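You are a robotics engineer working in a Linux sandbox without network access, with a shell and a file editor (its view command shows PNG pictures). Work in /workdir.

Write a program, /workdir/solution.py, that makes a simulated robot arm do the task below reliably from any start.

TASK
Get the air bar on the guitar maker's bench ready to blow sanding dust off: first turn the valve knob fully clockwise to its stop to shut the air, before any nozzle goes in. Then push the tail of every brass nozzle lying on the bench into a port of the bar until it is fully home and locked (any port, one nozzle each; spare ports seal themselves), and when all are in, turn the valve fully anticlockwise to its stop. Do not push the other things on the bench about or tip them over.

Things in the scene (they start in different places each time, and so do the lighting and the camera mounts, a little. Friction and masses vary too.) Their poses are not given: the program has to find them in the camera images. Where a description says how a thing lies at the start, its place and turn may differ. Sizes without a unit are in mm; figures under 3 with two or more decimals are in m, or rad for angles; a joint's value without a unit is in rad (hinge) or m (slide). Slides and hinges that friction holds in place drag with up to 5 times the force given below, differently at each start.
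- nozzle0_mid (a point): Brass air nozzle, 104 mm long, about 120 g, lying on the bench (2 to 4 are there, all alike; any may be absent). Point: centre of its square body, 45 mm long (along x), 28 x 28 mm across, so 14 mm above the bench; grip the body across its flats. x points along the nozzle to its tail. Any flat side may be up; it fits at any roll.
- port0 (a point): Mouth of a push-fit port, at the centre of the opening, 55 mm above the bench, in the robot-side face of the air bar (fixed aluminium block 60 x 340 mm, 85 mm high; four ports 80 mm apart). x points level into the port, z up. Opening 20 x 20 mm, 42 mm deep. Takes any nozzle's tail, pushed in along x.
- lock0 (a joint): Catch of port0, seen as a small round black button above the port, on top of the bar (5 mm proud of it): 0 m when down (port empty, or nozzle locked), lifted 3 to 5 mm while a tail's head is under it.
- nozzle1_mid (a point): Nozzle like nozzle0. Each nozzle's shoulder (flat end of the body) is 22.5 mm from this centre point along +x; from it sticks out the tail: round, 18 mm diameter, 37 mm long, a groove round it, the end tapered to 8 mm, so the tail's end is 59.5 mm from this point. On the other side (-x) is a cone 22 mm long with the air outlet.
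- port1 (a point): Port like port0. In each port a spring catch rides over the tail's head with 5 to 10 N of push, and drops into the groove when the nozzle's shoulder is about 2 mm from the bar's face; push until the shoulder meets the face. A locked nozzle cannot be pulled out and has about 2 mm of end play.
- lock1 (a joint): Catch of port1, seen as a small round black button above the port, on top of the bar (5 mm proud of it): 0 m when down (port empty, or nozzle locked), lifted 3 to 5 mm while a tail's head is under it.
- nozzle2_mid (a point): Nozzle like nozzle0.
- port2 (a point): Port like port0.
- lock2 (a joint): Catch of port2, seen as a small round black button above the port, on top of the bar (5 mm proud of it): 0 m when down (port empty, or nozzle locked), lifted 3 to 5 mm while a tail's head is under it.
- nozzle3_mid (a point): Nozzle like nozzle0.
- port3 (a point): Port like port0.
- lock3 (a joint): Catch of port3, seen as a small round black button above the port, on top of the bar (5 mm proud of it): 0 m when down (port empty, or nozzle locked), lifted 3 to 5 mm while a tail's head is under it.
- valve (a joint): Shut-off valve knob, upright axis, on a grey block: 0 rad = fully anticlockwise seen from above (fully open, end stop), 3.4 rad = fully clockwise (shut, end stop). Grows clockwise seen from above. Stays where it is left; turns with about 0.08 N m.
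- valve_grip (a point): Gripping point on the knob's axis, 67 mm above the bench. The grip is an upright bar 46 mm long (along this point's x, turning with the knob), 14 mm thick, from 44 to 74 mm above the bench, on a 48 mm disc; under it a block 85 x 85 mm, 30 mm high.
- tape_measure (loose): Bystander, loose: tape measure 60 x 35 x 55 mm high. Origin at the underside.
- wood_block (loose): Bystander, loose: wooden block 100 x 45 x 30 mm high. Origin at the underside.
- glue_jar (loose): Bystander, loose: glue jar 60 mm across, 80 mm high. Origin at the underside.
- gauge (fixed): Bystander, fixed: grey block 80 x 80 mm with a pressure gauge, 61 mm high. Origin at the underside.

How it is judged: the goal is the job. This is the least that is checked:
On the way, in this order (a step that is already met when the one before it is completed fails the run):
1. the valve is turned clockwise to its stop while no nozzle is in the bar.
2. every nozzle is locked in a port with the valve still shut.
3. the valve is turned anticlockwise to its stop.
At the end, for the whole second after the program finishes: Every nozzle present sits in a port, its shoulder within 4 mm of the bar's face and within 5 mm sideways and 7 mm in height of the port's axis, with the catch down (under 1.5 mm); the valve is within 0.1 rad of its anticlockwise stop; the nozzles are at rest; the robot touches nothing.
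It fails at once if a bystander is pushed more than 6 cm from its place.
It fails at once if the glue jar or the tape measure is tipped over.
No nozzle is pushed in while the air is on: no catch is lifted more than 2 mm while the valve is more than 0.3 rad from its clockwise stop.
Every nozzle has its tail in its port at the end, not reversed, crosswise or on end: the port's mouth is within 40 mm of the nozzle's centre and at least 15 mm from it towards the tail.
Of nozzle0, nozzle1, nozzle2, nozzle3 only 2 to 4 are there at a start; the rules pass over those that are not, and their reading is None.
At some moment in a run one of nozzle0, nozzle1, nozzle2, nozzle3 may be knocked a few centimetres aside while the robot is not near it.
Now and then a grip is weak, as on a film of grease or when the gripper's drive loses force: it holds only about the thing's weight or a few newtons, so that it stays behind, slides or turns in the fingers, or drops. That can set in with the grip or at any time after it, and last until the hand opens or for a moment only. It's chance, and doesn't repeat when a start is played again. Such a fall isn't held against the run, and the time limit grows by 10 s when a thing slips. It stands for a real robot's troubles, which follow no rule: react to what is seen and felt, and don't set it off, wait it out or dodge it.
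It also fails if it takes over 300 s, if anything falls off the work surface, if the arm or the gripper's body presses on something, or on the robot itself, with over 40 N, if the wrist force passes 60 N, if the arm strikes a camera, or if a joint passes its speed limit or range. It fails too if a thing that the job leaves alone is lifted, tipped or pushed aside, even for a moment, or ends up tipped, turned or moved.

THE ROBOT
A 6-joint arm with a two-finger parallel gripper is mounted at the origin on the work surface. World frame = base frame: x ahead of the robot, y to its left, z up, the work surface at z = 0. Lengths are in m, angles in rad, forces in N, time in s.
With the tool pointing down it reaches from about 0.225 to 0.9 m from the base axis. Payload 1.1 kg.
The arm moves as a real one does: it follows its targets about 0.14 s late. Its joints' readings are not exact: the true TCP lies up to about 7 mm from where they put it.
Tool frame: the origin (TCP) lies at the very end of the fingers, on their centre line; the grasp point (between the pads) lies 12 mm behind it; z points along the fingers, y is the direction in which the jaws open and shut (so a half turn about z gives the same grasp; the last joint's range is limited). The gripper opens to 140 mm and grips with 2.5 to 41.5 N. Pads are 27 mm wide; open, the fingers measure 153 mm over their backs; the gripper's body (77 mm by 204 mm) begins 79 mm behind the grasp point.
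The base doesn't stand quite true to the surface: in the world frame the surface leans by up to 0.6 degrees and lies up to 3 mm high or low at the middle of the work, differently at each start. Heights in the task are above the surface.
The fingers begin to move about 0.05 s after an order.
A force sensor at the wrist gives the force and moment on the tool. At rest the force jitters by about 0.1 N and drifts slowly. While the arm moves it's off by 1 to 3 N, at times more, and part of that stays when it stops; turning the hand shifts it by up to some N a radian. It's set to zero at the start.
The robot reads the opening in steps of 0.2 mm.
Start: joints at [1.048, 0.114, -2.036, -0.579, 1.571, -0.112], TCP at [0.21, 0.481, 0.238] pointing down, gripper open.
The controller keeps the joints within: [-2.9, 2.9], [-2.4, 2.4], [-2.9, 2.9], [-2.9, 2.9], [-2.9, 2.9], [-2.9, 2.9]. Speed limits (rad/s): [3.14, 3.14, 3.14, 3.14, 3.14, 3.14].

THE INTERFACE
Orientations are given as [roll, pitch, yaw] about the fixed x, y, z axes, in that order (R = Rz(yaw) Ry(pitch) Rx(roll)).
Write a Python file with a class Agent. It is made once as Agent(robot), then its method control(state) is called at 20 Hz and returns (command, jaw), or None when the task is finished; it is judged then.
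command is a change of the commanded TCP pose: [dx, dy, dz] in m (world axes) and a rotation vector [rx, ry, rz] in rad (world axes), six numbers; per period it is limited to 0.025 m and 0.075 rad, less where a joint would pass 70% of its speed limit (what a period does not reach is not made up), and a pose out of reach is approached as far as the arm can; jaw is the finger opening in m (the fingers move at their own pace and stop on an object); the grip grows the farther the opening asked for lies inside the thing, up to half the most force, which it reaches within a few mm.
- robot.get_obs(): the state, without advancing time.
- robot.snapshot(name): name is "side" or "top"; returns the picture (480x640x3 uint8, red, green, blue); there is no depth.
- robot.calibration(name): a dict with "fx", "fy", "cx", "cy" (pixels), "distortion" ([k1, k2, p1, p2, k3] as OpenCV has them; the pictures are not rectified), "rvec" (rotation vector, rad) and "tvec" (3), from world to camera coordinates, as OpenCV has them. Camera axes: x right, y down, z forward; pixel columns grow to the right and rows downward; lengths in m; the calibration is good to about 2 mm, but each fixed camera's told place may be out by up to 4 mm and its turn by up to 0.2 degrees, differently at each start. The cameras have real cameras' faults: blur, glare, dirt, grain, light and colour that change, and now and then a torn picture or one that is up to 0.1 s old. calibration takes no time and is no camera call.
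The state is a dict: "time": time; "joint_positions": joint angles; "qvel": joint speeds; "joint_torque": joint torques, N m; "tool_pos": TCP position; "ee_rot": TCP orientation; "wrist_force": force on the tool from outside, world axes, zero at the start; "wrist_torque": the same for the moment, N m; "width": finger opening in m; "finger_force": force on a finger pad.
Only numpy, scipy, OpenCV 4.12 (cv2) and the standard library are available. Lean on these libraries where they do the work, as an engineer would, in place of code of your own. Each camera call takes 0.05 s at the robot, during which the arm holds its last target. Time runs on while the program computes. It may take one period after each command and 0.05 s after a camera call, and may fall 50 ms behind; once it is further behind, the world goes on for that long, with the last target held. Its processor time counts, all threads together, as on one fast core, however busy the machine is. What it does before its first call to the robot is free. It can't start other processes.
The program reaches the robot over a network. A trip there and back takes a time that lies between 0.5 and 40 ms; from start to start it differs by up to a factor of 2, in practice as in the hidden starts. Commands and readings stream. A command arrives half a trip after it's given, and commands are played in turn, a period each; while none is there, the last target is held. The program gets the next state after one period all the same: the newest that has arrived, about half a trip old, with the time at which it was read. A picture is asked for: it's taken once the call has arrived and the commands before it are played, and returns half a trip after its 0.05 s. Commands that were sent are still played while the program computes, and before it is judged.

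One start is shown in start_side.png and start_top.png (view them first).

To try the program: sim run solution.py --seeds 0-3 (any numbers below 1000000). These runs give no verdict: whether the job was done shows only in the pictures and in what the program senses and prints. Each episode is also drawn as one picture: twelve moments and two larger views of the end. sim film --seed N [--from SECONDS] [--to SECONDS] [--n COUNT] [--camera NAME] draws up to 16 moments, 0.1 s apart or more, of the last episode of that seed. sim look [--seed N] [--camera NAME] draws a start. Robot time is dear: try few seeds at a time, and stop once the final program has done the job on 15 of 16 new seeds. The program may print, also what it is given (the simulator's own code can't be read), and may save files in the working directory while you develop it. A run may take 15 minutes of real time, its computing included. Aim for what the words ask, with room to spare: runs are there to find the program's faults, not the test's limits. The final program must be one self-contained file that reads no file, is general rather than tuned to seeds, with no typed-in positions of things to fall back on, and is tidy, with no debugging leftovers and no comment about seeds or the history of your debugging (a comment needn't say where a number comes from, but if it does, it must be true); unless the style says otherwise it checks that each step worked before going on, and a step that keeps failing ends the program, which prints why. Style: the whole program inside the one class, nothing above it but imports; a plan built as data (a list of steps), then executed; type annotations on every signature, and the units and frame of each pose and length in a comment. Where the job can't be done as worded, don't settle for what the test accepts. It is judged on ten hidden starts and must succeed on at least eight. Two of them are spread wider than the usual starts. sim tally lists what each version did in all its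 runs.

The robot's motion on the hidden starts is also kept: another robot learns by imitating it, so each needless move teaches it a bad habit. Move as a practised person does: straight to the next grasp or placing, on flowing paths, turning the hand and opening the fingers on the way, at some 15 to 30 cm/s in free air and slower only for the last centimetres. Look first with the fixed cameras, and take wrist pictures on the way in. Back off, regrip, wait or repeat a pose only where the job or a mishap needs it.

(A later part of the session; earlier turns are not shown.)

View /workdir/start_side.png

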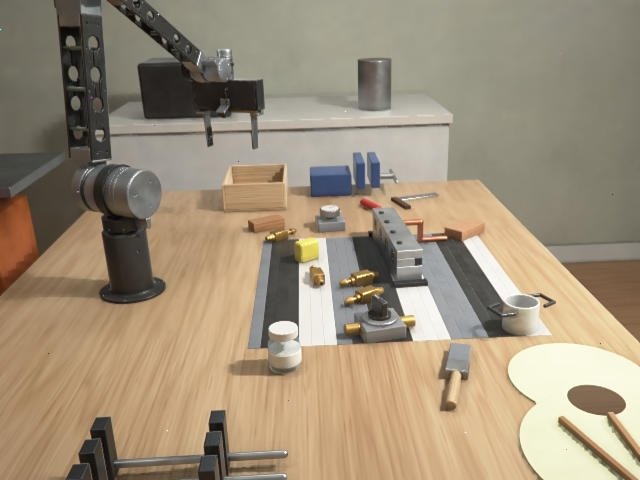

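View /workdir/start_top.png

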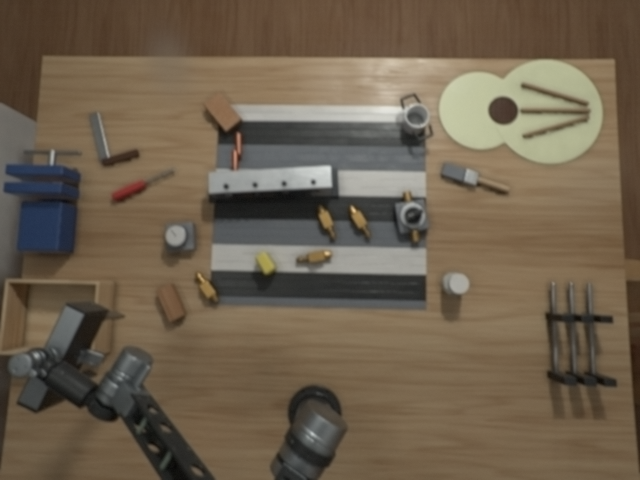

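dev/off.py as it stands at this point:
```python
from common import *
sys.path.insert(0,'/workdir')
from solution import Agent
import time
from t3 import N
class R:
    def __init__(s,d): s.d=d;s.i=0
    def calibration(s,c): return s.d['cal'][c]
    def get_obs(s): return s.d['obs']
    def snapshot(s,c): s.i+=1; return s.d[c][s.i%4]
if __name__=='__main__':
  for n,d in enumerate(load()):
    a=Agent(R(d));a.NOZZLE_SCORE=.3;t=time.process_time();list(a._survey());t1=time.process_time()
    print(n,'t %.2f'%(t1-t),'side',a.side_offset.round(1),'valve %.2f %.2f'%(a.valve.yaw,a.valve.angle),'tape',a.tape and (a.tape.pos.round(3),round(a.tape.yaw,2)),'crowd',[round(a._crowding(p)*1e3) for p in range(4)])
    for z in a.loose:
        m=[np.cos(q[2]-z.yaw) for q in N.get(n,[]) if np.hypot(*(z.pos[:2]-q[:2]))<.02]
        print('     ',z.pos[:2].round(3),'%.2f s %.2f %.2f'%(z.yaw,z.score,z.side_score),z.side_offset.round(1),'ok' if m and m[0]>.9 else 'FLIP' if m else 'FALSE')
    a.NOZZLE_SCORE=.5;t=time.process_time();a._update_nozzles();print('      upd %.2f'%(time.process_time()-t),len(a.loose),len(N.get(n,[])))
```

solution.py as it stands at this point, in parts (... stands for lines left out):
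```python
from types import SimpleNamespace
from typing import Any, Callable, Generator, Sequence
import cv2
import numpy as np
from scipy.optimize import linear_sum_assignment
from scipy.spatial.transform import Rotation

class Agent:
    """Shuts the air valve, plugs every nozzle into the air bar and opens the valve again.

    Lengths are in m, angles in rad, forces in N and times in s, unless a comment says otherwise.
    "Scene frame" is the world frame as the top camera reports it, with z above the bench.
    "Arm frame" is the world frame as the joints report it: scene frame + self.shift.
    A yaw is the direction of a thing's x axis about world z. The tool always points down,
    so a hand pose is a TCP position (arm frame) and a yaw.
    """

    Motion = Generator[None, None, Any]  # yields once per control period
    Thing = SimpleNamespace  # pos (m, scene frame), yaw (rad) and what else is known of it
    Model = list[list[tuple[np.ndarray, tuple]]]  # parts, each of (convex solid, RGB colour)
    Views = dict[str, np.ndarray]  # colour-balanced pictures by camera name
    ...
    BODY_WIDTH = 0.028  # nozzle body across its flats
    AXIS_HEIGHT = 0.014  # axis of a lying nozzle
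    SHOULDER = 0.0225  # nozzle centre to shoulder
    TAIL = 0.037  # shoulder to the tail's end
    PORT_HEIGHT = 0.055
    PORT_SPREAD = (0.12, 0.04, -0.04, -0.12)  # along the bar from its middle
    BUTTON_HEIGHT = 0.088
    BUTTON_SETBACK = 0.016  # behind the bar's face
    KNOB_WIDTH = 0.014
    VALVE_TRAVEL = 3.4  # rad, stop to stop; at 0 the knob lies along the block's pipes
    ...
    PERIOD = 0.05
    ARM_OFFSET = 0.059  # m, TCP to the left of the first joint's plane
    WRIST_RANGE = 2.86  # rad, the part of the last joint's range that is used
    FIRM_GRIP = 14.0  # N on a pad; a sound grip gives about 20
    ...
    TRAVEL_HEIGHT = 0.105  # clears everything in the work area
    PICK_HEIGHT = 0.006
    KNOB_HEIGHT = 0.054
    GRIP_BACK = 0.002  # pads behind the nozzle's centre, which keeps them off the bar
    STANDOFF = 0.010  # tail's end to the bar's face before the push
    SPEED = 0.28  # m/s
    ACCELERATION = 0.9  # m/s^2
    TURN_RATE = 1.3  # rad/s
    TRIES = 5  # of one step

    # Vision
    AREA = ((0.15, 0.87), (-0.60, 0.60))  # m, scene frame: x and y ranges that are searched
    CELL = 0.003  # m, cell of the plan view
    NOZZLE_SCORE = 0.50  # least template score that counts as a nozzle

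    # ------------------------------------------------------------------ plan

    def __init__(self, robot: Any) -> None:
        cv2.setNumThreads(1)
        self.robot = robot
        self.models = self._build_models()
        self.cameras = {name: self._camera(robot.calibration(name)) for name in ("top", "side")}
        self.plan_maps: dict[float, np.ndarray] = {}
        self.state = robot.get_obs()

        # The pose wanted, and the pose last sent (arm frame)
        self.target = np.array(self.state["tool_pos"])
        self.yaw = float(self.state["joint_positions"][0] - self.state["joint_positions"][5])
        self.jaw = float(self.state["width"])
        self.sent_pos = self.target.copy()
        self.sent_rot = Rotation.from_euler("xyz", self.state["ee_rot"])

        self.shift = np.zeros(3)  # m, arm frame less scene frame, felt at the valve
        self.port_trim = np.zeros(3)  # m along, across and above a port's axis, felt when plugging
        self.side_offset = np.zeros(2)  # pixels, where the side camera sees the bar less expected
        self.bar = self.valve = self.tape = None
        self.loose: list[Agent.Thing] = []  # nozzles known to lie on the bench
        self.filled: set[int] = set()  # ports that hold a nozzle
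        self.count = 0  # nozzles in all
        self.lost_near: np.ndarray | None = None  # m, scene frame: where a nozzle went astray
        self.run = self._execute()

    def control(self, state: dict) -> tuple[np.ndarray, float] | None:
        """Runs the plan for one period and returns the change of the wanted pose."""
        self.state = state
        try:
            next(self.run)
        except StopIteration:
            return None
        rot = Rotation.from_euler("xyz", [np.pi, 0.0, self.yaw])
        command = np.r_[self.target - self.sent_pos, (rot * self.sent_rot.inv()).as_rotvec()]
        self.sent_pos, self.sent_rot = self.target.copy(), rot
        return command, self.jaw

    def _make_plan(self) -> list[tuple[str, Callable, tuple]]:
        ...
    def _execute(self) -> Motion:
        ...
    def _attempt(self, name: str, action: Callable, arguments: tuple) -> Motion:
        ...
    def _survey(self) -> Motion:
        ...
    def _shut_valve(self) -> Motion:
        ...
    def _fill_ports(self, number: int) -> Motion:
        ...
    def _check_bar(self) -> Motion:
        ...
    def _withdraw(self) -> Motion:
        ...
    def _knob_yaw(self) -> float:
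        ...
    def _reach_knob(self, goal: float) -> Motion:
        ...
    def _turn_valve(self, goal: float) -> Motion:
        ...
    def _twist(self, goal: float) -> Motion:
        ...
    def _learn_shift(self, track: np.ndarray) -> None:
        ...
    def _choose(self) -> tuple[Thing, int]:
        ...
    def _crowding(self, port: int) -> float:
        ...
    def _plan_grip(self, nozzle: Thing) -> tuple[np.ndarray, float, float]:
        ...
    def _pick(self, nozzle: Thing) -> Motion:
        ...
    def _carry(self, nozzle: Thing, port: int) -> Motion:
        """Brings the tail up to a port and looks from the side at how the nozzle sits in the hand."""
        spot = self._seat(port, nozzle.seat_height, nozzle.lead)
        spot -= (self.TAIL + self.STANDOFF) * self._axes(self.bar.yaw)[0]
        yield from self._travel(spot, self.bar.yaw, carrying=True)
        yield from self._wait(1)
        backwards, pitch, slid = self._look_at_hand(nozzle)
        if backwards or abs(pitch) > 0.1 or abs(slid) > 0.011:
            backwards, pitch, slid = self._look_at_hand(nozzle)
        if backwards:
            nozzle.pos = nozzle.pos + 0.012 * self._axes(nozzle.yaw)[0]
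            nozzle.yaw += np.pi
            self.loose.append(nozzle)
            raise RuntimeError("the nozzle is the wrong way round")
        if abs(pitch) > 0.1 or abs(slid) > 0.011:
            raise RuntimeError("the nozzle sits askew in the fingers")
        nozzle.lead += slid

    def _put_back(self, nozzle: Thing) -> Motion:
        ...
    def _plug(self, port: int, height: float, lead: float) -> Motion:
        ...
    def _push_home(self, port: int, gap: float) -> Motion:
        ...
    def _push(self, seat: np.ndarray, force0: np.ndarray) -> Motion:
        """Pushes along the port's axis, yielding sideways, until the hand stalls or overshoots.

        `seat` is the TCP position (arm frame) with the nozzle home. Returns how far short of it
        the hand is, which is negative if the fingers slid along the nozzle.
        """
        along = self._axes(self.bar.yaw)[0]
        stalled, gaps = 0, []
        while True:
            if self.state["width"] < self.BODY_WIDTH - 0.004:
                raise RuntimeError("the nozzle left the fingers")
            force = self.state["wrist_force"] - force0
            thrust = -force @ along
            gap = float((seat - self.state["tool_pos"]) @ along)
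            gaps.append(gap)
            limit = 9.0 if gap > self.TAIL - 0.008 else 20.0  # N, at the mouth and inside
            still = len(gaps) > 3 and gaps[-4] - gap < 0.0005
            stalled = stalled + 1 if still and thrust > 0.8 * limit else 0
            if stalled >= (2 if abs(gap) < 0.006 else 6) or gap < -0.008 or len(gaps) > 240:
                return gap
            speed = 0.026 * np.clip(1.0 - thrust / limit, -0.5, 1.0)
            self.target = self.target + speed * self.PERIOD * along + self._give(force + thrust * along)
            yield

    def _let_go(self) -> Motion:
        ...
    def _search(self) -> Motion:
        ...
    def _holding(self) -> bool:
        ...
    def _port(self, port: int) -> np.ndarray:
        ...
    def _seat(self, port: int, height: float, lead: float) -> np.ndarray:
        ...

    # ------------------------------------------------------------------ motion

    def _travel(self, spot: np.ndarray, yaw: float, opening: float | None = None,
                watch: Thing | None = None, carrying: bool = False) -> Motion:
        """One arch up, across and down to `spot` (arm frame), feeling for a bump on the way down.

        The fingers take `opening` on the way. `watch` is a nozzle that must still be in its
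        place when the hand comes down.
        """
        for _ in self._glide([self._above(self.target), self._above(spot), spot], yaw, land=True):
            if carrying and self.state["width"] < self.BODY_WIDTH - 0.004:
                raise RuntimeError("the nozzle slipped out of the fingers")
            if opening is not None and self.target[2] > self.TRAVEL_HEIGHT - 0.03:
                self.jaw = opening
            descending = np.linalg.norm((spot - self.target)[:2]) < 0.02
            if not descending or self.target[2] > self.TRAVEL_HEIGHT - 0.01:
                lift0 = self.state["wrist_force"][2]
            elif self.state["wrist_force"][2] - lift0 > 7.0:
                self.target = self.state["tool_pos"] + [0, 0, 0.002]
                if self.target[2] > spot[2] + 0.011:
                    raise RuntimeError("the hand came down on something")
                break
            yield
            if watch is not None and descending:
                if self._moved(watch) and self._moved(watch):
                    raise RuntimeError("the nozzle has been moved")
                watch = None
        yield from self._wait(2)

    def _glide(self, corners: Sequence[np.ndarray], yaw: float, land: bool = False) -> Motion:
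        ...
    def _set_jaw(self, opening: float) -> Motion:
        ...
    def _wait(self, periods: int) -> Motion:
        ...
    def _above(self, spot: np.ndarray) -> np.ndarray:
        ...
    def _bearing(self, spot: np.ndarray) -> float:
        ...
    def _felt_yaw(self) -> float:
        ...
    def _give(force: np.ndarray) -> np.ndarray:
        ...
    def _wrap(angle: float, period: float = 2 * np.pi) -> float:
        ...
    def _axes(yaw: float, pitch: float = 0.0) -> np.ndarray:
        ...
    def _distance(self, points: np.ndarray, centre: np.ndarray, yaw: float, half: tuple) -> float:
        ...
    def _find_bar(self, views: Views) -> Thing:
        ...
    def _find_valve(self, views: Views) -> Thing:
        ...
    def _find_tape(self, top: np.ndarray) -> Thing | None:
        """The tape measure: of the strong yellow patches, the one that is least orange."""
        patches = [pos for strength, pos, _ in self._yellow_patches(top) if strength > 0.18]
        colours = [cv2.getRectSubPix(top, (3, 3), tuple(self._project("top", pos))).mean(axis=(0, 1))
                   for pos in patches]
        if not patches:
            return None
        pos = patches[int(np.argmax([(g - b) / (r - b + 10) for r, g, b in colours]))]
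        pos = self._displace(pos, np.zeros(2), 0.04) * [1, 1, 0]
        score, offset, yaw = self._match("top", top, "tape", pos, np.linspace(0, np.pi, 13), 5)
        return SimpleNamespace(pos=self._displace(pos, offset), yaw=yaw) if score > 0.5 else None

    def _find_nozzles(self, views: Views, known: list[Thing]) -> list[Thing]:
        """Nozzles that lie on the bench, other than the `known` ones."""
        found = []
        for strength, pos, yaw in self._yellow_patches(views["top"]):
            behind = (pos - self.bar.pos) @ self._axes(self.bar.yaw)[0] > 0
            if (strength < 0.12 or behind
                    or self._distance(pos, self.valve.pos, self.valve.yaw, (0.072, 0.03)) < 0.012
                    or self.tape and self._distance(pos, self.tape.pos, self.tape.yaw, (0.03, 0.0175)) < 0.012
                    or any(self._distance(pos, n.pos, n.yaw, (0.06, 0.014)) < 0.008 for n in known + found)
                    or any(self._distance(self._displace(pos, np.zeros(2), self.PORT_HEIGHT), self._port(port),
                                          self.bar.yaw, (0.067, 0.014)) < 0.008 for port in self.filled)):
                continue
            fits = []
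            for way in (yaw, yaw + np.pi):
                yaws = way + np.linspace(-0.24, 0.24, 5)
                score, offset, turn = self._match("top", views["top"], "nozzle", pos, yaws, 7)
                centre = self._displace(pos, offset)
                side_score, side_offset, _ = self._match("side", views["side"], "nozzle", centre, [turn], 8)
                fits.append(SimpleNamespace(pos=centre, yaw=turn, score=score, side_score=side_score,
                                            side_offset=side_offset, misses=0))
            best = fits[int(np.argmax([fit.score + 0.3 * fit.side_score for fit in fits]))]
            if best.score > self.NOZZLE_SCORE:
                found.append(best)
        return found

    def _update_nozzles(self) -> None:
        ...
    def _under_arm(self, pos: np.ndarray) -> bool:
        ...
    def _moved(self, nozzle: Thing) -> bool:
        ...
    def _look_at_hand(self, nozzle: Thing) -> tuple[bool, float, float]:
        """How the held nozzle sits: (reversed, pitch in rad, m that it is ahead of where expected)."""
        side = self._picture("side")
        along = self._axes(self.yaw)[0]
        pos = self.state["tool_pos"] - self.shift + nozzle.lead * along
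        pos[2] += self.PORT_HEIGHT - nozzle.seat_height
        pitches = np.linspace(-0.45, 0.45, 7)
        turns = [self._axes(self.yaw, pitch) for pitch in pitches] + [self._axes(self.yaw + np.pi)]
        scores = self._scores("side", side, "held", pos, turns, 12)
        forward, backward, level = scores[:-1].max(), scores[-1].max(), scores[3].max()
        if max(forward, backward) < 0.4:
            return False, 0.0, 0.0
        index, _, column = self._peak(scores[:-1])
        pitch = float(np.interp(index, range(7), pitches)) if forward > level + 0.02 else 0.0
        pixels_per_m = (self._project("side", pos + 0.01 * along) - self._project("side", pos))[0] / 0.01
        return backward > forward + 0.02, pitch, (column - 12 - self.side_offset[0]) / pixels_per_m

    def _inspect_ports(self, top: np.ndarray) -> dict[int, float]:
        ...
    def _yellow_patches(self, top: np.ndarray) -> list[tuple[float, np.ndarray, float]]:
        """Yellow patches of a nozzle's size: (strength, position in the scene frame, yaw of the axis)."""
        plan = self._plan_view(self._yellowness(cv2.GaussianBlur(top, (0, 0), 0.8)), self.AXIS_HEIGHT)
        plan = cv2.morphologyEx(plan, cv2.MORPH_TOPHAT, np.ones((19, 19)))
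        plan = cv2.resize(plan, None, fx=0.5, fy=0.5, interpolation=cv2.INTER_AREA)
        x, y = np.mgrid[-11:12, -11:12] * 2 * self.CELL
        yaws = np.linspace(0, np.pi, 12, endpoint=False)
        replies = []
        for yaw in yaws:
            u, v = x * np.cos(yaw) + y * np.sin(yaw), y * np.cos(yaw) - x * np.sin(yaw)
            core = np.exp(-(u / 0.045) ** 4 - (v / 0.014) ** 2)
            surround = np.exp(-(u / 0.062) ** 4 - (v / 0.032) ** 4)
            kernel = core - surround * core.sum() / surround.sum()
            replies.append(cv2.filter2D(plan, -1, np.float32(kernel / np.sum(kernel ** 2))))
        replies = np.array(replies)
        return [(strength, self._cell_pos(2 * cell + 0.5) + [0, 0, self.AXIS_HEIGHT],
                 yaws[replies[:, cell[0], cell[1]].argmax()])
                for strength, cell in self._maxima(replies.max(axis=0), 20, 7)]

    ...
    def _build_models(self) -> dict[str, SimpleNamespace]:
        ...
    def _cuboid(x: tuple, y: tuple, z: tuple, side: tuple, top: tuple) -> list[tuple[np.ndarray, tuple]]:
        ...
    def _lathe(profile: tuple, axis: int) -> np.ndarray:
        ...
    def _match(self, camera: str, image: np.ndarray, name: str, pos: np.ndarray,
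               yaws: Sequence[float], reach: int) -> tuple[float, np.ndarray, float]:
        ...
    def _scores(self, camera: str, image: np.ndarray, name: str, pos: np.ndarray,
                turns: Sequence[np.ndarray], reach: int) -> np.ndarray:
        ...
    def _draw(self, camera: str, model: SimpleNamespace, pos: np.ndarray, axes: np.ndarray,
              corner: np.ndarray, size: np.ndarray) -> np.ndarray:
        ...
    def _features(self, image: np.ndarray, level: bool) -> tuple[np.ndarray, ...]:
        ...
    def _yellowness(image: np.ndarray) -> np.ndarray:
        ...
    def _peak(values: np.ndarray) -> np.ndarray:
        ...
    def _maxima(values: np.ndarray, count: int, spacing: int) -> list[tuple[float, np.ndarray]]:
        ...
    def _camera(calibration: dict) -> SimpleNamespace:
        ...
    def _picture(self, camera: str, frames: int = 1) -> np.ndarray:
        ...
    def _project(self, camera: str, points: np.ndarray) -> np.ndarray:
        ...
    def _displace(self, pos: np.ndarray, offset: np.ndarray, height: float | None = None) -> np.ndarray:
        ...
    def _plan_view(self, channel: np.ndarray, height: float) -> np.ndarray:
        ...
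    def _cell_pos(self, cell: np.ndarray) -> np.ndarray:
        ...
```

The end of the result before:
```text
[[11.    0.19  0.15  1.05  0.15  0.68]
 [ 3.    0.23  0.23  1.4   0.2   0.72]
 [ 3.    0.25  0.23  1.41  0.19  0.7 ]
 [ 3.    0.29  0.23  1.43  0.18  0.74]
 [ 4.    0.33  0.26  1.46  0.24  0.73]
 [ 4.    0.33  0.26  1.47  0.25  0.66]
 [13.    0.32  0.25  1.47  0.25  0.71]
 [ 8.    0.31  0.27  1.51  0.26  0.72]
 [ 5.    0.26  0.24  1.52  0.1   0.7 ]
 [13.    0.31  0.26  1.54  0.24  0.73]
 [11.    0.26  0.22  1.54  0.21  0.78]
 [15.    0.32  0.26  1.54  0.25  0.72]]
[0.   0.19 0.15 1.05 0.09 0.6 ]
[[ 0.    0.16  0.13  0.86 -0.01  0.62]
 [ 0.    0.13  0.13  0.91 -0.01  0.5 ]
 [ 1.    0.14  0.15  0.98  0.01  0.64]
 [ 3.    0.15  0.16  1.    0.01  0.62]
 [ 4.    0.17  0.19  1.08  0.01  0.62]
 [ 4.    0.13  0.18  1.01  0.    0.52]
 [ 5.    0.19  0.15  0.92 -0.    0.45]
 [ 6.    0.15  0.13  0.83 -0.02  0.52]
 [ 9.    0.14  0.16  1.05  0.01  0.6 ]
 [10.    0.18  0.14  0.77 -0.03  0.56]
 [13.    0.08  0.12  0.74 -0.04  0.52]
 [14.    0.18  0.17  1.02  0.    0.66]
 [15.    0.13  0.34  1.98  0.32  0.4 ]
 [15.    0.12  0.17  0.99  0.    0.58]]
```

```bash
cd /workdir; python3 - <<'E'
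s=open('solution.py').read()
def rep(a,b):
    global s
    assert s.count(a)==1,(a,s.count(a)); s=s.replace(a,b)
rep('''        plan = self._plan_view(self._yellowness(cv2.GaussianBlur(top, (0, 0), 0.8)), self.AXIS_HEIGHT)
        plan = cv2.morphologyEx(plan, cv2.MORPH_TOPHAT, np.ones((19, 19)))
        plan = cv2.resize(plan, None, fx=0.5, fy=0.5, interpolation=cv2.INTER_AREA)
''','''        yellow = self._plan_view(self._yellowness(cv2.GaussianBlur(top, (0, 0), 0.8)), self.AXIS_HEIGHT)
        yellow = cv2.resize(yellow, None, fx=0.5, fy=0.5, interpolation=cv2.INTER_AREA)
        plan = cv2.morphologyEx(yellow, cv2.MORPH_TOPHAT, np.ones((9, 9)))
''')
rep('''        return [(strength, self._cell_pos(2 * cell + 0.5) + [0, 0, self.AXIS_HEIGHT],
                 yaws[replies[:, cell[0], cell[1]].argmax()])
                for strength, cell in self._maxima(replies.max(axis=0), 20, 7)]
''','''        patches = []
        for strength, (i, j) in self._maxima(replies.max(axis=0), 20, 7):
            around = yellow[max(i - 16, 0):i + 17, max(j - 16, 0):j + 17]
            if strength > 0.12 and yellow[i, j] > np.percentile(around, 75) + 0.045:  # not bare wood
                pos = self._cell_pos(2 * np.array([i, j]) + 0.5) + [0, 0, self.AXIS_HEIGHT]
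                patches.append((strength, pos, yaws[replies[:, i, j].argmax()]))
        return patches
''')
rep("for strength, pos, yaw in self._yellow_patches(views","for _, pos, yaw in self._yellow_patches(views")
rep("(strength < 0.12 or behind","(behind")
rep("NOZZLE_SCORE = 0.50","NOZZLE_SCORE = 0.52")
rep("np.linspace(0, np.pi, 13), 5)","np.arange(-1, 13) * np.pi / 12, 5)")
rep('''        self.sent_pos = self''','''        self.tilt = 0.0  # rad, cone up, about the held nozzle's tail end
        self.sent_tilt = 0.0
        self.sent_pos = self''')
rep('''        rot = Rotation.from_euler("xyz", [np.pi, 0.0, self.yaw])
        command = np.r_[self.target - self.sent_pos, (rot * self.sent_rot.inv()).as_rotvec()]
        self.sent_pos, self.sent_rot = self.target.copy(), rot
''','''        self.sent_tilt += np.clip(self.tilt - self.sent_tilt, -0.015, 0.015)
        pos = self.target + [0, 0, (self.SHOULDER + self.TAIL) * self.sent_tilt]
        rot = Rotation.from_euler("xyz", [np.pi, self.sent_tilt, self.yaw])
        command = np.r_[pos - self.sent_pos, (rot * self.sent_rot.inv()).as_rotvec()]
        self.sent_pos, self.sent_rot = pos, rot
''')
rep("The tool always points down,\n    so a hand pose is a TCP position (arm frame) and a yaw.","The tool points down, so a hand\n    pose is a TCP position (arm frame) and a yaw, with a slight tilt where a port is hemmed in.")
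rep('''        yield from self._travel(spot, self.bar.yaw, carrying=True)
''','''        yield from self._travel(spot, self.bar.yaw, carrying=True, tilt=0.15 * (self._crowding(port) > 0))
''')
rep("carrying: bool = False) -> Motion:","carrying: bool = False, tilt: float = 0.0) -> Motion:")
rep('''            if opening is not None and self.target[2] > self.TRAVEL_HEIGHT - 0.03:
                self.jaw = opening
''','''            if self.target[2] > self.TRAVEL_HEIGHT - 0.03:
                self.jaw, self.tilt = opening or self.jaw, tilt
''')
rep("The fingers take `opening` on the way.","The hand takes `opening` and `tilt` on the way.")
rep('''            gaps.append(gap)
''','''            gaps.append(gap)
            self.tilt = min(self.tilt, max(12.0 * (gap - self.TAIL + 0.006), 0.0))  # level once inside
''')
rep("[self._axes(self.yaw, pitch) for pitch in pitches] + [self._axes(self.yaw + np.pi)]","[self._axes(self.yaw, self.tilt + pitch) for pitch in pitches]\n        turns.append(self._axes(self.yaw + np.pi, -self.tilt))")
open('solution.py','w').write(s)
E
(cd dev; OMP_NUM_THREADS=1 python3 off.py | grep -E "FALSE|FLIP|upd|crowd" | cut -c1-150)
cat > dev/tail.py <<'E'

_A=Agent
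import pickle,os
class Agent(_A):
    def __init__(s,robot):
        s.L=[];s.P=[];s.notes=[]
        class R:
            def calibration(_,c): return robot.calibration(c)
            def get_obs(_): return robot.get_obs()
            def snapshot(_,c):
                im=robot.snapshot(c);s.P.append((s.state,c,im));return im
        super().__init__(R())
    def note(s,*a): print('%.1f'%s.state['time'],*a)
    def control(s,st):
        try: r=super().control(st)
        except Exception:
            s.dump();raise
        g=s.run;n=[]
        while g is not None and hasattr(g,'gi_code'): n.append(g.gi_code.co_name);g=g.gi_yieldfrom
        s.L.append(dict(st,cmd=s.target.copy(),cyaw=s.yaw,tag='/'.join(n[2:]),jaw=s.jaw))
        if r is None: s.dump()
        return r
    def dump(s):
        n=len(os.listdir('/workdir/logs'));print('log',n)
        pickle.dump(dict(L=s.L,P=s.P,cal={c:s.robot.calibration(c) for c in('top','side')},bar=vars(s.bar)),open(f'/workdir/logs/{n}.pkl','wb'))
    def _make_plan(s):
        s.note('bar',s.bar.pos.round(3),round(s.bar.yaw,2),'valve',s.valve.pos.round(3),'%.2f %.2f'%(s.valve.yaw,s.valve.angle),[(n.pos[:2].round(3).tolist(),round(n.yaw,2),round(n.score,2)) for n in s.loose]);return super()._make_plan()
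    def _twist(s,g):
        r=yield from super()._twist(g);s.note('twist',r,'angle %.2f'%s.valve.angle,'shift',(s.shift*1e3).round(1));return r
    def _look_at_hand(s,n):
        r=super()._look_at_hand(n);s.note('hand',r[0],'%.2f %.1f lead %.1f'%(r[1],r[2]*1e3,n.lead*1e3),'tilt',s.tilt);return r
    def _push(s,seat,f):
        r=yield from super()._push(seat,f);s.note('push',(s._axes(s.bar.yaw)@(s.state['tool_pos']-seat)*1e3).round(1),'trim',(s.port_trim*1e3).round(1),'F',(s.state['wrist_force']-f).round(1));return r
    def _inspect_ports(s,t):
        r=super()._inspect_ports(t);s.note('gaps',{k:round(float(v)*1e3,1) for k,v in r.items()},s.filled);return r
E
mkdir -p logs; cat > dev/go.sh <<'E'
cd /workdir; cat solution.py dev/tail.py > dev/dbg.py; sim run dev/dbg.py --seeds $1
E
bash dev/go.sh 10
```

```text
0 t 0.98 side [-1.6 -0.6] valve 0.51 1.21 tape (array([0.415, 0.038, 0.   ]), 0.38) crowd [0, 0, 0, 0]
      upd 0.05 2 2
1 t 1.10 side [-0.   2.8] valve -0.54 1.73 tape (array([ 0.408, -0.011,  0.   ]), 0.33) crowd [0, 0, 0, 0]
      upd 0.06 4 4
2 t 0.97 side [ 0.5 -0.3] valve -0.09 2.01 tape (array([0.384, 0.018, 0.   ]), 0.35) crowd [0, 0, 0, 0]
      upd 0.05 3 3
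3 t 0.98 side [2.9 3.4] valve -0.00 1.92 tape (array([0.476, 0.018, 0.   ]), 0.0) crowd [0, 0, 0, 0]
      upd 0.06 3 3
4 t 1.02 side [-1.7  0. ] valve -0.39 1.70 tape (array([ 0.451, -0.034,  0.   ]), -0.26) crowd [0, 0, 0, 0]
      upd 0.06 4 4
5 t 0.94 side [ 0.4 -0.1] valve -0.55 1.89 tape (array([ 0.453, -0.032,  0.   ]), 0.01) crowd [0, 0, 5, 0]
      upd 0.05 3 3
6 t 1.06 side [ 1.1 -0.2] valve 0.25 1.99 tape (array([ 0.403, -0.035,  0.   ]), 0.01) crowd [0, 0, 0, 0]
      upd 0.06 4 4
7 t 0.88 side [-0.1  2.7] valve -0.45 1.29 tape (array([0.373, 0.   , 0.   ]), -0.03) crowd [0, 0, 0, 0]
      upd 0.05 2 2
8 t 0.92 side [-1.3 -0.7] valve 0.65 1.52 tape (array([ 0.396, -0.138,  0.   ]), 2.73) crowd [0, 0, 0, 0]
      upd 0.06 2 2
9 t 1.03 side [-3.9  1. ] valve 0.68 2.25 tape (array([0.426, 0.02 , 0.   ]), -0.26) crowd [0, 0, 0, 0]
      upd 0.05 3 3
10 t 1.02 side [-0.5 -1.6] valve -0.03 1.89 tape (array([ 0.394, -0.026,  0.   ]), -0.05) crowd [0, 0, 0, 0]
      upd 0.06 3 3
11 t 0.90 side [ 2.3 -0.2] valve -0.75 1.34 tape (array([0.478, 0.03 , 0.   ]), 0.24) crowd [0, 0, 0, 0]
      upd 0.05 2 2
12 t 0.95 side [-3.3 -0.9] valve -0.40 1.34 tape (array([ 0.362, -0.04 ,  0.   ]), 2.59) crowd [0, 0, 0, 0]
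      upd 0.05 4 4
13 t 0.92 side [-1.7  0.6] valve -0.51 1.58 tape (array([ 0.377, -0.046,  0.   ]), 0.09) crowd [0, 0, 0, 0]
      upd 0.06 4 4
14 t 0.99 side [0.3 2.6] valve 0.34 1.91 tape (array([0.504, 0.051, 0.   ]), -0.26) crowd [0, 20, 0, 0]
      upd 0.06 4 4
15 t 0.88 side [0.7 2.6] valve -0.07 2.02 tape (array([ 0.431, -0.059,  0.   ]), -0.04) crowd [0, 0, 0, 12]
      upd 0.04 2 2
seed 10: stopped at 14.85 s: the program stopped with an error, or used up its computing time (14.85 s, 0.37 s of it while the program computed)
  peaks (forces smoothed over 0.04 s; joint_speed as a share of its limit): {'wrist_N': 25.57, 'joint_speed': 0.45}
  printed:
    Traceback (most recent call last):
      File "/workdir/dev/dbg.py", line 980, in control
        try: r=super().control(st)
               ~~~~~~~~~~~~~~~^^^^
      File "/workdir/dev/dbg.py", line 92, in control
        next(self.run)
        ~~~~^^^^^^^^^^
      File "/workdir/dev/dbg.py", line 115, in _execute
        if not (yield from self._attempt(*step)):
                ^^^^^^^^^^^^^^^^^^^^^^^^^^^^^^^
      File "/workdir/dev/dbg.py", line 123, in _attempt
        yield from action(*arguments)
      File "/workdir/dev/dbg.py", line 158, in _fill_ports
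        yield from self._pick(nozzle)
      File "/workdir/dev/dbg.py", line 341, in _pick
        self.loose.remove(nozzle)
        ~~~~~~~~~~~~~~~~~^^^^^^^^
    ValueError: The truth value of an array with more than one element is ambiguous. Use a.any() or a.all()
    0.1 bar [ 0.67  -0.069  0.   ] -0.12 valve [ 0.498 -0.373  0.   ] -0.03 1.89 [([0.518, -0.111], -0.11, 0.73), ([0.49, 0.166], 4.34, 0.74), ([0.464, 0.035], 5.38, 0.7)]
    7.4 twist True angle 3.46 shift [-0.3 -2.3  0. ]
    12.1 hand False 0.00 -0.8 lead 2.0 tilt 0.0
    14.5 push [ 0.5 -0.7 -1.5] trim [0. 0. 0.] F [-23.2   3.1  12.6]
    log 0
seed 10 drawn, picture: /workdir/pics/film_18_10.png
1 run
```

```bash
cd /workdir; sed -i 's/        self.loose.remove(nozzle)/        self.loose = [other for other in self.loose if other is not nozzle]/' solution.py; cat > dev/lg.py <<'E'
import pickle,numpy as np,sys
np.set_printoptions(precision=2,suppress=True,linewidth=200)
d=pickle.load(open(f'/workdir/logs/{sys.argv[1]}.pkl','rb'));a,b=map(float,sys.argv[2:4]);k=int(sys.argv[4]) if len(sys.argv)>4 else 1
for l in [l for l in d['L'] if a<=l['time']<=b][::k]:
    print('%.2f'%l['time'],(l['tool_pos']*1e3).round(1),((l['cmd']-l['tool_pos'])*1e3).round(1),'%.2f %.2f'%(l['cyaw'],l['joint_positions'][5]),l['wrist_force'].round(1),l['wrist_torque'],'%.1f %.0f'%(l['width']*1e3,l['finger_force']),l['tag'][-22:])
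E
python3 dev/lg.py 0 0 12 4;python3 dev/lg.py 0 12 15
```

```text
0.00 [209.3 480.6 237.7] [0. 0. 0.] 1.16 -0.11 [0. 0. 0.] [-0.01  0.01  0.01] 139.6 0 _survey
0.78 [209.8 480.  238.2] [  5.1 -16.   -3. ] 1.16 -0.11 [-0.2  0.3 -0.6] [ 0.03  0.01 -0.  ] 126.1 0 ve/_reach_knob/_travel
0.98 [216.6 460.1 234.9] [ 14.  -42.6  -7. ] 1.16 -0.15 [-0.1  0.8 -0.3] [0.07 0.03 0.01] 83.6 0 ve/_reach_knob/_travel
1.18 [232.5 413.7 228. ] [ 15.6 -48.2  -8.2] 1.16 -0.23 [ 0.2 -0.1  0.1] [-0.    0.    0.01] 47.3 0 ve/_reach_knob/_travel
1.38 [250.2 361.8 220.2] [ 15.6 -48.3  -8.5] 1.17 -0.33 [-1.4 -0.4  0.9] [-0.  0. -0.] 44.9 0 ve/_reach_knob/_travel
1.58 [267.7 309.9 212.2] [ 15.6 -48.3  -8.5] 1.17 -0.46 [ 0.4 -0.6 -0.8] [ 0.    0.   -0.01] 44.9 0 ve/_reach_knob/_travel
1.78 [285.3 257.9 204.1] [ 15.6 -48.4  -8.5] 1.18 -0.59 [-0.6  0.1  1.1] [-0.01  0.01 -0.01] 44.9 0 ve/_reach_knob/_travel
1.98 [302.8 206.1 196. ] [ 15.6 -48.5  -8.5] 1.18 -0.74 [-0.5  1.4 -0. ] [-0.01 -0.02 -0.  ] 44.9 0 ve/_reach_knob/_travel
2.18 [320.4 154.2 188. ] [ 15.7 -48.6  -8.5] 1.19 -0.90 [ 0.3 -0.9  0.1] [ 0.01 -0.02 -0.01] 44.9 0 ve/_reach_knob/_travel
2.38 [338.  102.3 180.5] [ 15.6 -48.8  -9.2] 1.19 -1.06 [-0.5 -0.  -0.6] [-0.01 -0.01  0.01] 44.9 0 ve/_reach_knob/_travel
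2.58 [354.8  50.4 171.9] [ 16.3 -48.9  -8.6] 1.19 -1.21 [ 0.1 -0.9  0.9] [-0.02 -0.    0.01] 44.9 0 ve/_reach_knob/_travel
2.78 [371.9  -1.3 163.5] [ 16.9 -49.1  -8.3] 1.20 -1.36 [-0.7  0.3 -0.6] [-0.01 -0.02 -0.  ] 44.9 0 ve/_reach_knob/_travel
2.98 [389.4 -53.1 155.5] [ 16.9 -49.3  -8.4] 1.20 -1.49 [0.  1.1 0.4] [-0.01 -0.   -0.01] 44.9 0 ve/_reach_knob/_travel
3.18 [ 406.9 -105.   147.5] [ 17.  -49.4  -8.5] 1.21 -1.60 [-1.8 -0.8 -1.4] [-0.01 -0.01 -0.  ] 44.9 0 ve/_reach_knob/_travel
3.38 [ 424.5 -156.9  139.5] [ 17.  -49.5  -8.5] 1.21 -1.69 [ 0.2  1.1 -0.6] [-0.01 -0.   -0.02] 44.9 0 ve/_reach_knob/_travel
3.58 [ 442.2 -208.9  131.6] [ 16.8 -49.5  -8.7] 1.22 -1.77 [ 0.3 -0.1 -0.5] [-0.   -0.02 -0.01] 44.9 0 ve/_reach_knob/_travel
3.78 [ 460.1 -261.1  123.8] [ 16.5 -49.3  -9. ] 1.22 -1.84 [ 0.2 -0.8  1.1] [-0.  0.  0.] 44.9 0 ve/_reach_knob/_travel
3.98 [ 477.6 -312.9  115.7] [ 13.8 -41.3 -11. ] 1.22 -1.90 [ 0.8  1.  -0.4] [-0.03 -0.02  0.  ] 44.9 0 ve/_reach_knob/_travel
4.18 [ 491.6 -354.5  104.7] [  6.1 -18.2 -19.5] 1.22 -1.94 [ 0.4 -0.5  1.6] [-0.08 -0.04  0.01] 44.9 0 ve/_reach_knob/_travel
4.38 [ 496.7 -370.9   84.7] [  1.2  -2.5 -16.7] 1.22 -1.96 [ 0.2 -0.8 -0.5] [-0.04 -0.02 -0.01] 44.9 0 ve/_reach_knob/_travel
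4.58 [ 498.4 -372.8   68.7] [ -0.5  -0.6 -10.5] 1.22 -1.96 [ 0.  -0.9 -0. ] [-0.02 -0.02 -0.  ] 44.9 0 ve/_reach_knob/_travel
4.78 [ 498.4 -372.8   59.3] [-0.4 -0.6 -5.3] 1.22 -1.96 [-0.6  0.1 -0.6] [-0.01 -0.01  0.  ] 44.9 0 ve/_reach_knob/_travel
4.98 [ 498.4 -372.8   55.4] [-0.5 -0.6 -1.4] 1.22 -1.96 [-0.3  0.1 -0.4] [-0.01 -0.01 -0.01] 44.9 0 _twist/_twist/_set_jaw
5.18 [ 498.4 -372.8   55.1] [-0.5 -0.6 -1.1] 1.22 -1.96 [-0.3 -0.1  0. ] [ 0.01 -0.01 -0.01] 21.4 0 _twist/_twist/_set_jaw
5.38 [ 498.8 -372.8   55.1] [-0.7 -0.6 -1.1] 1.15 -1.96 [ 1.6 -0.1 -0. ] [-0.   -0.24 -0.15] 14.7 20 rn_valve/_twist/_twist
5.58 [ 498.9 -372.9   55.1] [-0.3 -0.6 -1.1] 0.89 -1.85 [ 4.2 -1.2 -1.9] [-0.36 -0.98  0.26] 13.9 21 rn_valve/_twist/_twist
5.78 [ 499.6 -373.3   55.1] [ 0.3 -0.3 -1.4] 0.61 -1.61 [ 5.2 -0.8 -2.1] [-0.25 -0.95  0.25] 13.9 21 rn_valve/_twist/_twist
5.98 [ 500.2 -374.    55.1] [ 0.3  0.2 -1.3] 0.33 -1.33 [ 2.  -0.4  0.8] [-0.32 -0.5   0.26] 13.9 21 rn_valve/_twist/_twist
6.18 [ 500.6 -374.8   55.1] [ 0.5  0.4 -1.5] 0.07 -1.05 [ 2.6 -5.5 -2.6] [-0.81 -0.7   0.27] 13.9 21 rn_valve/_twist/_twist
6.38 [ 500.8 -375.6   55.1] [ 0.5  0.4 -1.4] -0.09 -0.81 [-0.2 -3.2  1.4] [-0.42  0.2   0.26] 13.9 21 rn_valve/_twist/_twist
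6.58 [ 500.8 -376.1   55.1] [ 0.4  0.3 -1.1] -0.18 -0.65 [-1.3 -3.4  0.2] [-0.65  0.29  0.26] 13.9 21 rn_valve/_twist/_twist
6.78 [ 500.8 -376.4   55.1] [ 0.5 -0.1 -1. ] -0.27 -0.55 [-0.8 -3.3  1.5] [-0.47  0.28  0.25] 13.9 21 rn_valve/_twist/_twist
6.98 [ 500.7 -376.7   55.1] [ 0.5 -0.2 -0.7] -0.36 -0.46 [-0.6 -2.2  0.7] [-0.39  0.26  0.23] 13.9 21 rn_valve/_twist/_twist
7.18 [ 501.  -376.9   55.1] [ 0.3 -0.5 -0.8] -0.43 -0.37 [ 1.4 -2.9 -2. ] [-0.57 -0.23  0.83] 15.0 22 rn_valve/_twist/_twist
7.38 [ 501.4 -377.1   55.1] [ 0.1 -0.8 -0.8] -0.43 -0.31 [ 0.3 -1.6  0.4] [-0.37  0.01  0.91] 16.4 24 e/_turn_valve/_set_jaw
7.58 [ 501.5 -376.6   54.6] [-0.  -1.3 -0.3] -0.43 -0.31 [0.1 0.3 0. ] [-0.02 -0.03 -0.01] 39.0 0 e/_turn_valve/_set_jaw
7.89 [ 501.5 -376.6   55. ] [-0.  -1.3 16.8] -0.43 -0.31 [ 0.1  0.1 -0.9] [-0.03 -0.01  0.  ] 44.9 0 ll_ports/_pick/_travel
8.09 [ 501.3 -376.4   74.9] [ 1.  13.5 24.9] -0.42 -0.31 [0.3 1.1 0.1] [-0.04 -0.05 -0.01] 52.5 0 ll_ports/_pick/_travel
8.29 [ 503.8 -359.9  102.8] [ 1.2 49.2  2.2] -0.36 -0.30 [-0.7 -0.5  1.4] [-0.1  -0.01 -0.  ] 54.1 0 ll_ports/_pick/_travel
8.49 [ 506.  -307.6  106.9] [ 2.  52.1 -1.9] -0.28 -0.29 [ 1.4 -0.6  0.2] [-0.04 -0.01  0.  ] 54.1 0 ll_ports/_pick/_travel
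8.69 [ 509.1 -252.1  106.7] [ 1.9 51.8 -1.7] -0.21 -0.29 [-0.7  0.5  0.8] [-0.01 -0.01 -0.01] 54.1 0 ll_ports/_pick/_travel
8.89 [ 512.2 -196.8  106.7] [ 1.8 51.5 -3.6] -0.14 -0.27 [-2.8  1.1 -1. ] [-0.02 -0.01  0.01] 54.1 0 ll_ports/_pick/_travel
9.14 [ 516.2 -134.5   99.7] [ -0.6  19.7 -26.4] -0.11 -0.24 [1.  2.7 1. ] [ 0.08 -0.01  0.  ] 54.1 0 ll_ports/_pick/_travel
9.34 [ 517.5 -116.2   73.3] [ -1.8   3.3 -31.6] -0.11 -0.22 [ 0.4 -1.1 -0.3] [0.01 0.   0.  ] 54.1 0 ll_ports/_pick/_travel
9.54 [ 516.4 -113.4   41.9] [ -0.7   0.4 -19.2] -0.11 -0.21 [-0.3  0.9 -0.1] [-0.03 -0.01  0.01] 54.1 0 ll_ports/_pick/_travel
9.74 [ 516.5 -113.2   23.4] [ -0.8   0.2 -12. ] -0.11 -0.21 [ 0.3 -0.4  0.2] [-0.03 -0.01  0.01] 54.1 0 ll_ports/_pick/_travel
9.94 [ 516.3 -112.7   12.1] [-0.6 -0.3 -6.1] -0.11 -0.21 [-0.4 -0.2 -0.2] [-0.02 -0.01  0.  ] 54.1 0 ll_ports/_pick/_travel
10.14 [ 516.1 -112.4    7.3] [-0.4 -0.6 -1.3] -0.11 -0.21 [-0.2  0.   0.1] [-0.03 -0.01  0.  ] 54.1 0 l_ports/_pick/_set_jaw
10.34 [ 516.3 -112.4    7.2] [-0.6 -0.6 -1.2] -0.11 -0.21 [-0.   0.4 -0.1] [-0.02  0.    0.  ] 27.9 21 l_ports/_pick/_set_jaw
10.54 [ 516.  -112.3    7.4] [-0.3 -0.7 16.3] -0.11 -0.21 [ 0.5 -0.4 -1.9] [-0.02 -0.04 -0.01] 27.9 21 l_ports/_carry/_travel
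10.74 [ 514.1 -111.6   26.9] [ 2.7 -1.2 44.4] -0.11 -0.21 [-0.1 -0.9 -0.7] [-0.01 -0.01 -0.  ] 27.9 21 l_ports/_carry/_travel
10.94 [ 518.  -111.7   73.5] [18.5  1.5 28.1] -0.12 -0.21 [ 0.3  0.8 -1.7] [-0.03  0.05  0.01] 27.9 21 l_ports/_carry/_travel
11.14 [ 540.5 -109.1  102.6] [36.4  4.3 -0.5] -0.12 -0.19 [ 0.7 -0.4  0.8] [-0.02  0.06 -0.  ] 27.9 21 l_ports/_carry/_travel
11.34 [ 578.5 -104.2  102.1] [ 15.8   1.7 -21.6] -0.12 -0.16 [0.7 0.1 1.2] [-0.01 -0.08  0.01] 27.9 21 l_ports/_carry/_travel
11.54 [ 592.5 -101.5   79.7] [  1.9  -0.9 -16.8] -0.12 -0.15 [ 0.6  1.9 -1.4] [-0.01 -0.04  0.01] 27.9 21 l_ports/_carry/_travel
11.74 [ 594.8 -101.9   63.4] [ -0.4  -0.5 -11.1] -0.12 -0.15 [ 0.3  0.3 -1.3] [-0.02 -0.   -0.01] 27.9 21 l_ports/_carry/_travel
11.94 [ 594.9 -102.    53. ] [-0.4 -0.5 -4.8] -0.12 -0.15 [ 0.5 -0.4 -1.6] [-0.02 -0.01  0.01] 27.9 21 s/_carry/_travel/_wait
12.04 [ 594.8 -101.9   50. ] [-0.3 -0.6 -1.9] -0.12 -0.15 [ 0.5  0.3 -1.6] [-0.02  0.01  0.01] 27.9 21 ill_ports/_carry/_wait
12.09 [ 594.7 -101.9   49.4] [ 1.  -0.7 -1.2] -0.12 -0.15 [ 0.3  0.2 -1.3] [-0.01 -0.01  0.01] 27.9 21 orts/_plug/_push/_push
12.19 [ 594.9 -102.    49.2] [ 2.2 -0.8 -1.1] -0.12 -0.15 [ 0.4 -0.1 -1. ] [-0.02  0.    0.01] 27.9 21 orts/_plug/_push/_push
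12.24 [ 594.9 -101.9   49.1] [ 3.4 -1.  -1. ] -0.12 -0.15 [ 0.1 -0.1 -0.9] [-0.03  0.   -0.01] 27.9 21 orts/_plug/_push/_push
12.29 [ 595.3 -101.9   48.9] [ 4.3 -1.2 -0.8] -0.12 -0.15 [-0.2 -0.5 -1.3] [-0.01  0.03 -0.  ] 27.9 21 orts/_plug/_push/_push
12.34 [ 596.3 -101.9   48.9] [ 4.5 -1.3 -0.8] -0.12 -0.15 [ 0.6 -0.  -1.3] [-0.02  0.    0.  ] 27.9 21 orts/_plug/_push/_push
12.39 [ 597.5 -102.1   48.9] [ 4.5 -1.3 -0.8] -0.12 -0.15 [-0.1  0.3 -1.2] [-0.04  0.02 -0.  ] 27.9 21 orts/_plug/_push/_push
12.44 [ 598.9 -102.2   48.9] [ 4.4 -1.3 -0.8] -0.12 -0.15 [-0.1 -0.2 -1. ] [-0.01 -0.   -0.01] 27.9 21 orts/_plug/_push/_push
12.49 [ 600.3 -102.4   48.9] [ 4.3 -1.3 -0.8] -0.12 -0.15 [-0.1 -0.3 -1.1] [-0.02 -0.    0.01] 27.9 21 orts/_plug/_push/_push
12.54 [ 601.6 -102.6   48.9] [ 4.2 -1.2 -0.8] -0.12 -0.15 [-0.3 -0.3 -1.4] [-0.03 -0.01 -0.  ] 27.9 21 orts/_plug/_push/_push
12.59 [ 602.8 -102.7   48.9] [ 4.2 -1.2 -0.7] -0.12 -0.15 [ 0.  -0.  -1.1] [-0.02 -0.01  0.01] 27.9 21 orts/_plug/_push/_push
12.64 [ 604.1 -102.9   48.9] [ 4.2 -1.2 -0.7] -0.12 -0.15 [ 0.8 -0.1 -1.5] [-0.02 -0.01  0.  ] 27.9 21 orts/_plug/_push/_push
12.69 [ 605.3 -103.    48.9] [ 4.3 -1.2 -0.7] -0.12 -0.15 [ 0.6 -0.  -2. ] [-0.02 -0.01 -0.  ] 27.9 21 orts/_plug/_push/_push
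12.74 [ 606.6 -103.2   48.9] [ 4.3 -1.2 -0.7] -0.12 -0.15 [ 0.2  0.2 -1. ] [-0.03 -0.01 -0.01] 27.9 21 orts/_plug/_push/_push
12.79 [ 607.8 -103.3   48.9] [ 4.3 -1.2 -0.7] -0.12 -0.15 [ 0.8  0.3 -1.1] [-0.02  0.    0.01] 27.9 21 orts/_plug/_push/_push
12.84 [ 609.1 -103.5   48.9] [ 4.3 -1.2 -0.7] -0.12 -0.15 [ 0.4 -0.1 -1.5] [-0.02 -0.    0.01] 27.9 21 orts/_plug/_push/_push
12.89 [ 610.4 -103.6   48.9] [ 4.3 -1.2 -0.7] -0.12 -0.15 [ 0.7  0.2 -1. ] [-0.01  0.01 -0.01] 27.9 21 orts/_plug/_push/_push
12.94 [ 611.7 -103.8   48.9] [ 4.3 -1.2 -0.7] -0.12 -0.15 [ 0.6 -0.1 -1.2] [-0.01  0.    0.01] 27.9 21 orts/_plug/_push/_push
12.99 [ 613.  -104.    48.9] [ 4.3 -1.2 -0.7] -0.12 -0.15 [ 0.7  0.  -1.1] [-0.02 -0.01 -0.01] 27.9 21 orts/_plug/_push/_push
13.04 [ 614.1 -104.3   48.8] [ 4.4 -1.  -0.7] -0.12 -0.14 [-1.  -0.8 -1.6] [-0.18  0.13 -0.04] 27.9 21 orts/_plug/_push/_push
13.09 [ 615.1 -104.8   48.7] [ 4.6 -0.7 -0.5] -0.12 -0.14 [-1.6 -1.5 -1.2] [-0.38  0.31 -0.09] 27.9 21 orts/_plug/_push/_push
13.14 [ 616.2 -105.2   48.6] [ 4.7 -0.6 -0.4] -0.12 -0.14 [-0.4 -1.9 -2. ] [-0.5   0.11 -0.14] 27.9 21 orts/_plug/_push/_push
13.19 [ 617.8 -105.6   48.8] [ 4.4 -0.4 -0.6] -0.12 -0.14 [-0.6 -1.5 -1.2] [-0.43  0.1  -0.12] 27.9 21 orts/_plug/_push/_push
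13.24 [ 619.2 -105.8   48.9] [ 4.3 -0.4 -0.8] -0.12 -0.14 [-0.1 -2.2 -1. ] [-0.48  0.12 -0.11] 27.9 21 orts/_plug/_push/_push
13.29 [ 620.5 -106.    49. ] [ 4.3 -0.5 -0.8] -0.12 -0.14 [-0.6 -2.3 -1.3] [-0.52  0.16 -0.12] 27.9 21 orts/_plug/_push/_push
13.34 [ 621.4 -106.1   48.7] [ 4.6 -0.6 -0.6] -0.12 -0.14 [-1.1 -2.7 -2.1] [-0.56  0.33 -0.13] 27.9 21 orts/_plug/_push/_push
13.39 [ 622.3 -106.2   48.4] [ 4.9 -0.8 -0.2] -0.12 -0.14 [-1.7 -2.8 -2. ] [-0.6   0.41 -0.13] 27.9 21 orts/_plug/_push/_push
13.44 [ 623.2 -106.3   48. ] [ 5.1 -1.   0.1] -0.12 -0.14 [-2.2 -3.  -2.7] [-0.62  0.52 -0.14] 27.9 21 orts/_plug/_push/_push
13.49 [ 624.1 -106.4   47.7] [ 5.3 -1.2  0.3] -0.12 -0.14 [-2.3 -2.9 -3.3] [-0.63  0.65 -0.15] 27.9 21 orts/_plug/_push/_push
13.54 [ 624.9 -106.5   47.4] [ 5.5 -1.4  0.6] -0.12 -0.14 [-3.4 -3.2 -3.2] [-0.6   0.88 -0.15] 27.9 21 orts/_plug/_push/_push
13.59 [ 625.7 -106.6   47.1] [ 5.6 -1.5  0.9] -0.12 -0.14 [-7.5 -2.6  0. ] [-0.49  1.49 -0.14] 27.9 21 orts/_plug/_push/_push
13.64 [ 626.7 -106.8   47.1] [ 5.4 -1.6  0.9] -0.12 -0.14 [-7.5 -2.2  0.2] [-0.44  1.53 -0.12] 27.9 21 orts/_plug/_push/_push
13.69 [ 627.7 -106.9   47.1] [ 5.2 -1.7  1. ] -0.12 -0.14 [-8.1 -1.4  0.1] [-0.36  1.57 -0.12] 27.9 21 orts/_plug/_push/_push
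13.74 [ 628.6 -107.    47.1] [ 5.  -1.7  1. ] -0.12 -0.14 [-8.3 -1.4  0.1] [-0.34  1.59 -0.1 ] 27.9 21 orts/_plug/_push/_push
13.79 [ 629.4 -107.1   47.1] [ 4.9 -1.8  1. ] -0.12 -0.14 [-8.3 -1.4 -0.2] [-0.29  1.58 -0.1 ] 27.9 21 orts/_plug/_push/_push
13.84 [ 630.5 -107.3   47.2] [ 5.1 -2.   0.8] -0.12 -0.14 [-1.  -2.6 -3.9] [-0.44  0.49 -0.1 ] 27.9 21 orts/_plug/_push/_push
13.89 [ 631.7 -107.4   47.3] [ 5.  -2.   0.5] -0.12 -0.14 [-2.4 -1.3 -5.1] [-0.36  0.74 -0.09] 27.9 21 orts/_plug/_push/_push
13.94 [ 632.7 -107.6   47.3] [ 5.1 -2.   0.4] -0.12 -0.14 [-2.9 -1.2 -4.9] [-0.31  0.72 -0.07] 27.9 21 orts/_plug/_push/_push
13.99 [ 633.9 -107.7   47.3] [ 5.  -2.1  0.2] -0.12 -0.14 [-3.1 -0.9 -5.1] [-0.27  0.73 -0.08] 27.9 21 orts/_plug/_push/_push
14.04 [ 635.2 -107.9   47.3] [ 4.8 -2.1  0. ] -0.12 -0.14 [-3.1 -1.3 -6.1] [-0.23  0.71 -0.06] 27.9 21 orts/_plug/_push/_push
14.09 [ 636.4 -108.1   47.2] [ 4.7 -2.1 -0.2] -0.12 -0.14 [-2.5 -1.  -5.5] [-0.2   0.69 -0.07] 27.9 21 orts/_plug/_push/_push
14.14 [ 637.7 -108.2   47.2] [ 4.5 -2.1 -0.4] -0.12 -0.14 [-2.  -1.  -5.8] [-0.15  0.64 -0.06] 27.9 21 orts/_plug/_push/_push
14.19 [ 639.  -108.4   47.2] [ 4.4 -2.1 -0.6] -0.12 -0.14 [-2.2 -0.9 -6.2] [-0.11  0.59 -0.03] 27.9 21 orts/_plug/_push/_push
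14.24 [ 641.  -108.7   47.9] [ 3.6 -1.9 -1.3] -0.12 -0.14 [ 0.5 -0.9 -1.4] [-0.12  0.02 -0.01] 27.9 21 orts/_plug/_push/_push
14.29 [ 642.1 -108.9   48.1] [ 3.2 -1.9 -1.4] -0.12 -0.14 [-9.1  1.   0.1] [ 0.11  1.81 -0.13] 27.9 21 orts/_plug/_push/_push
14.34 [ 642.1 -108.8   47.3] [ 3.8 -2.  -0.6] -0.12 -0.14 [-10.4   1.4   0.5] [ 0.15  2.08 -0.14] 27.9 21 orts/_plug/_push/_push
14.39 [ 642.2 -108.8   46.8] [ 3.7 -2.   0.5] -0.12 -0.14 [-19.6   3.1  10.3] [ 0.51  3.61 -0.2 ] 27.9 21 orts/_plug/_push/_push
14.44 [ 642.3 -108.8   46.7] [ 3.4 -2.   1.2] -0.12 -0.14 [-22.2   3.3  11.7] [ 0.58  4.23 -0.21] 27.9 21 orts/_plug/_push/_push
14.49 [ 642.4 -108.8   46.7] [0. 0. 0.] -0.12 -0.14 [-22.9   3.2  11.3] [ 0.6   4.34 -0.22] 27.9 21 ts/_plug/_let_go/_wait
14.54 [ 642.4 -108.8   46.7] [ 0. -0. -0.] -0.12 -0.14 [-22.7   2.9  11.5] [ 0.57  4.31 -0.22] 27.9 21 _plug/_let_go/_set_jaw
14.59 [ 642.4 -108.8   46.7] [ 0.  -0.  -0.1] -0.12 -0.14 [-16.3   1.    6.3] [ 0.18  3.13 -0.2 ] 27.9 21 _plug/_let_go/_set_jaw
14.64 [ 645.1 -108.6   48.6] [-2.7 -0.2 -1.9] -0.12 -0.14 [1.7 0.3 0.1] [-0.03 -0.11 -0.01] 32.7 0 _plug/_let_go/_set_jaw
14.69 [ 646.1 -108.4   49.5] [-3.8 -0.4 -2.8] -0.12 -0.14 [0.2 0.4 0.3] [-0.01 -0.02 -0.  ] 41.2 0 _plug/_let_go/_set_jaw
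```

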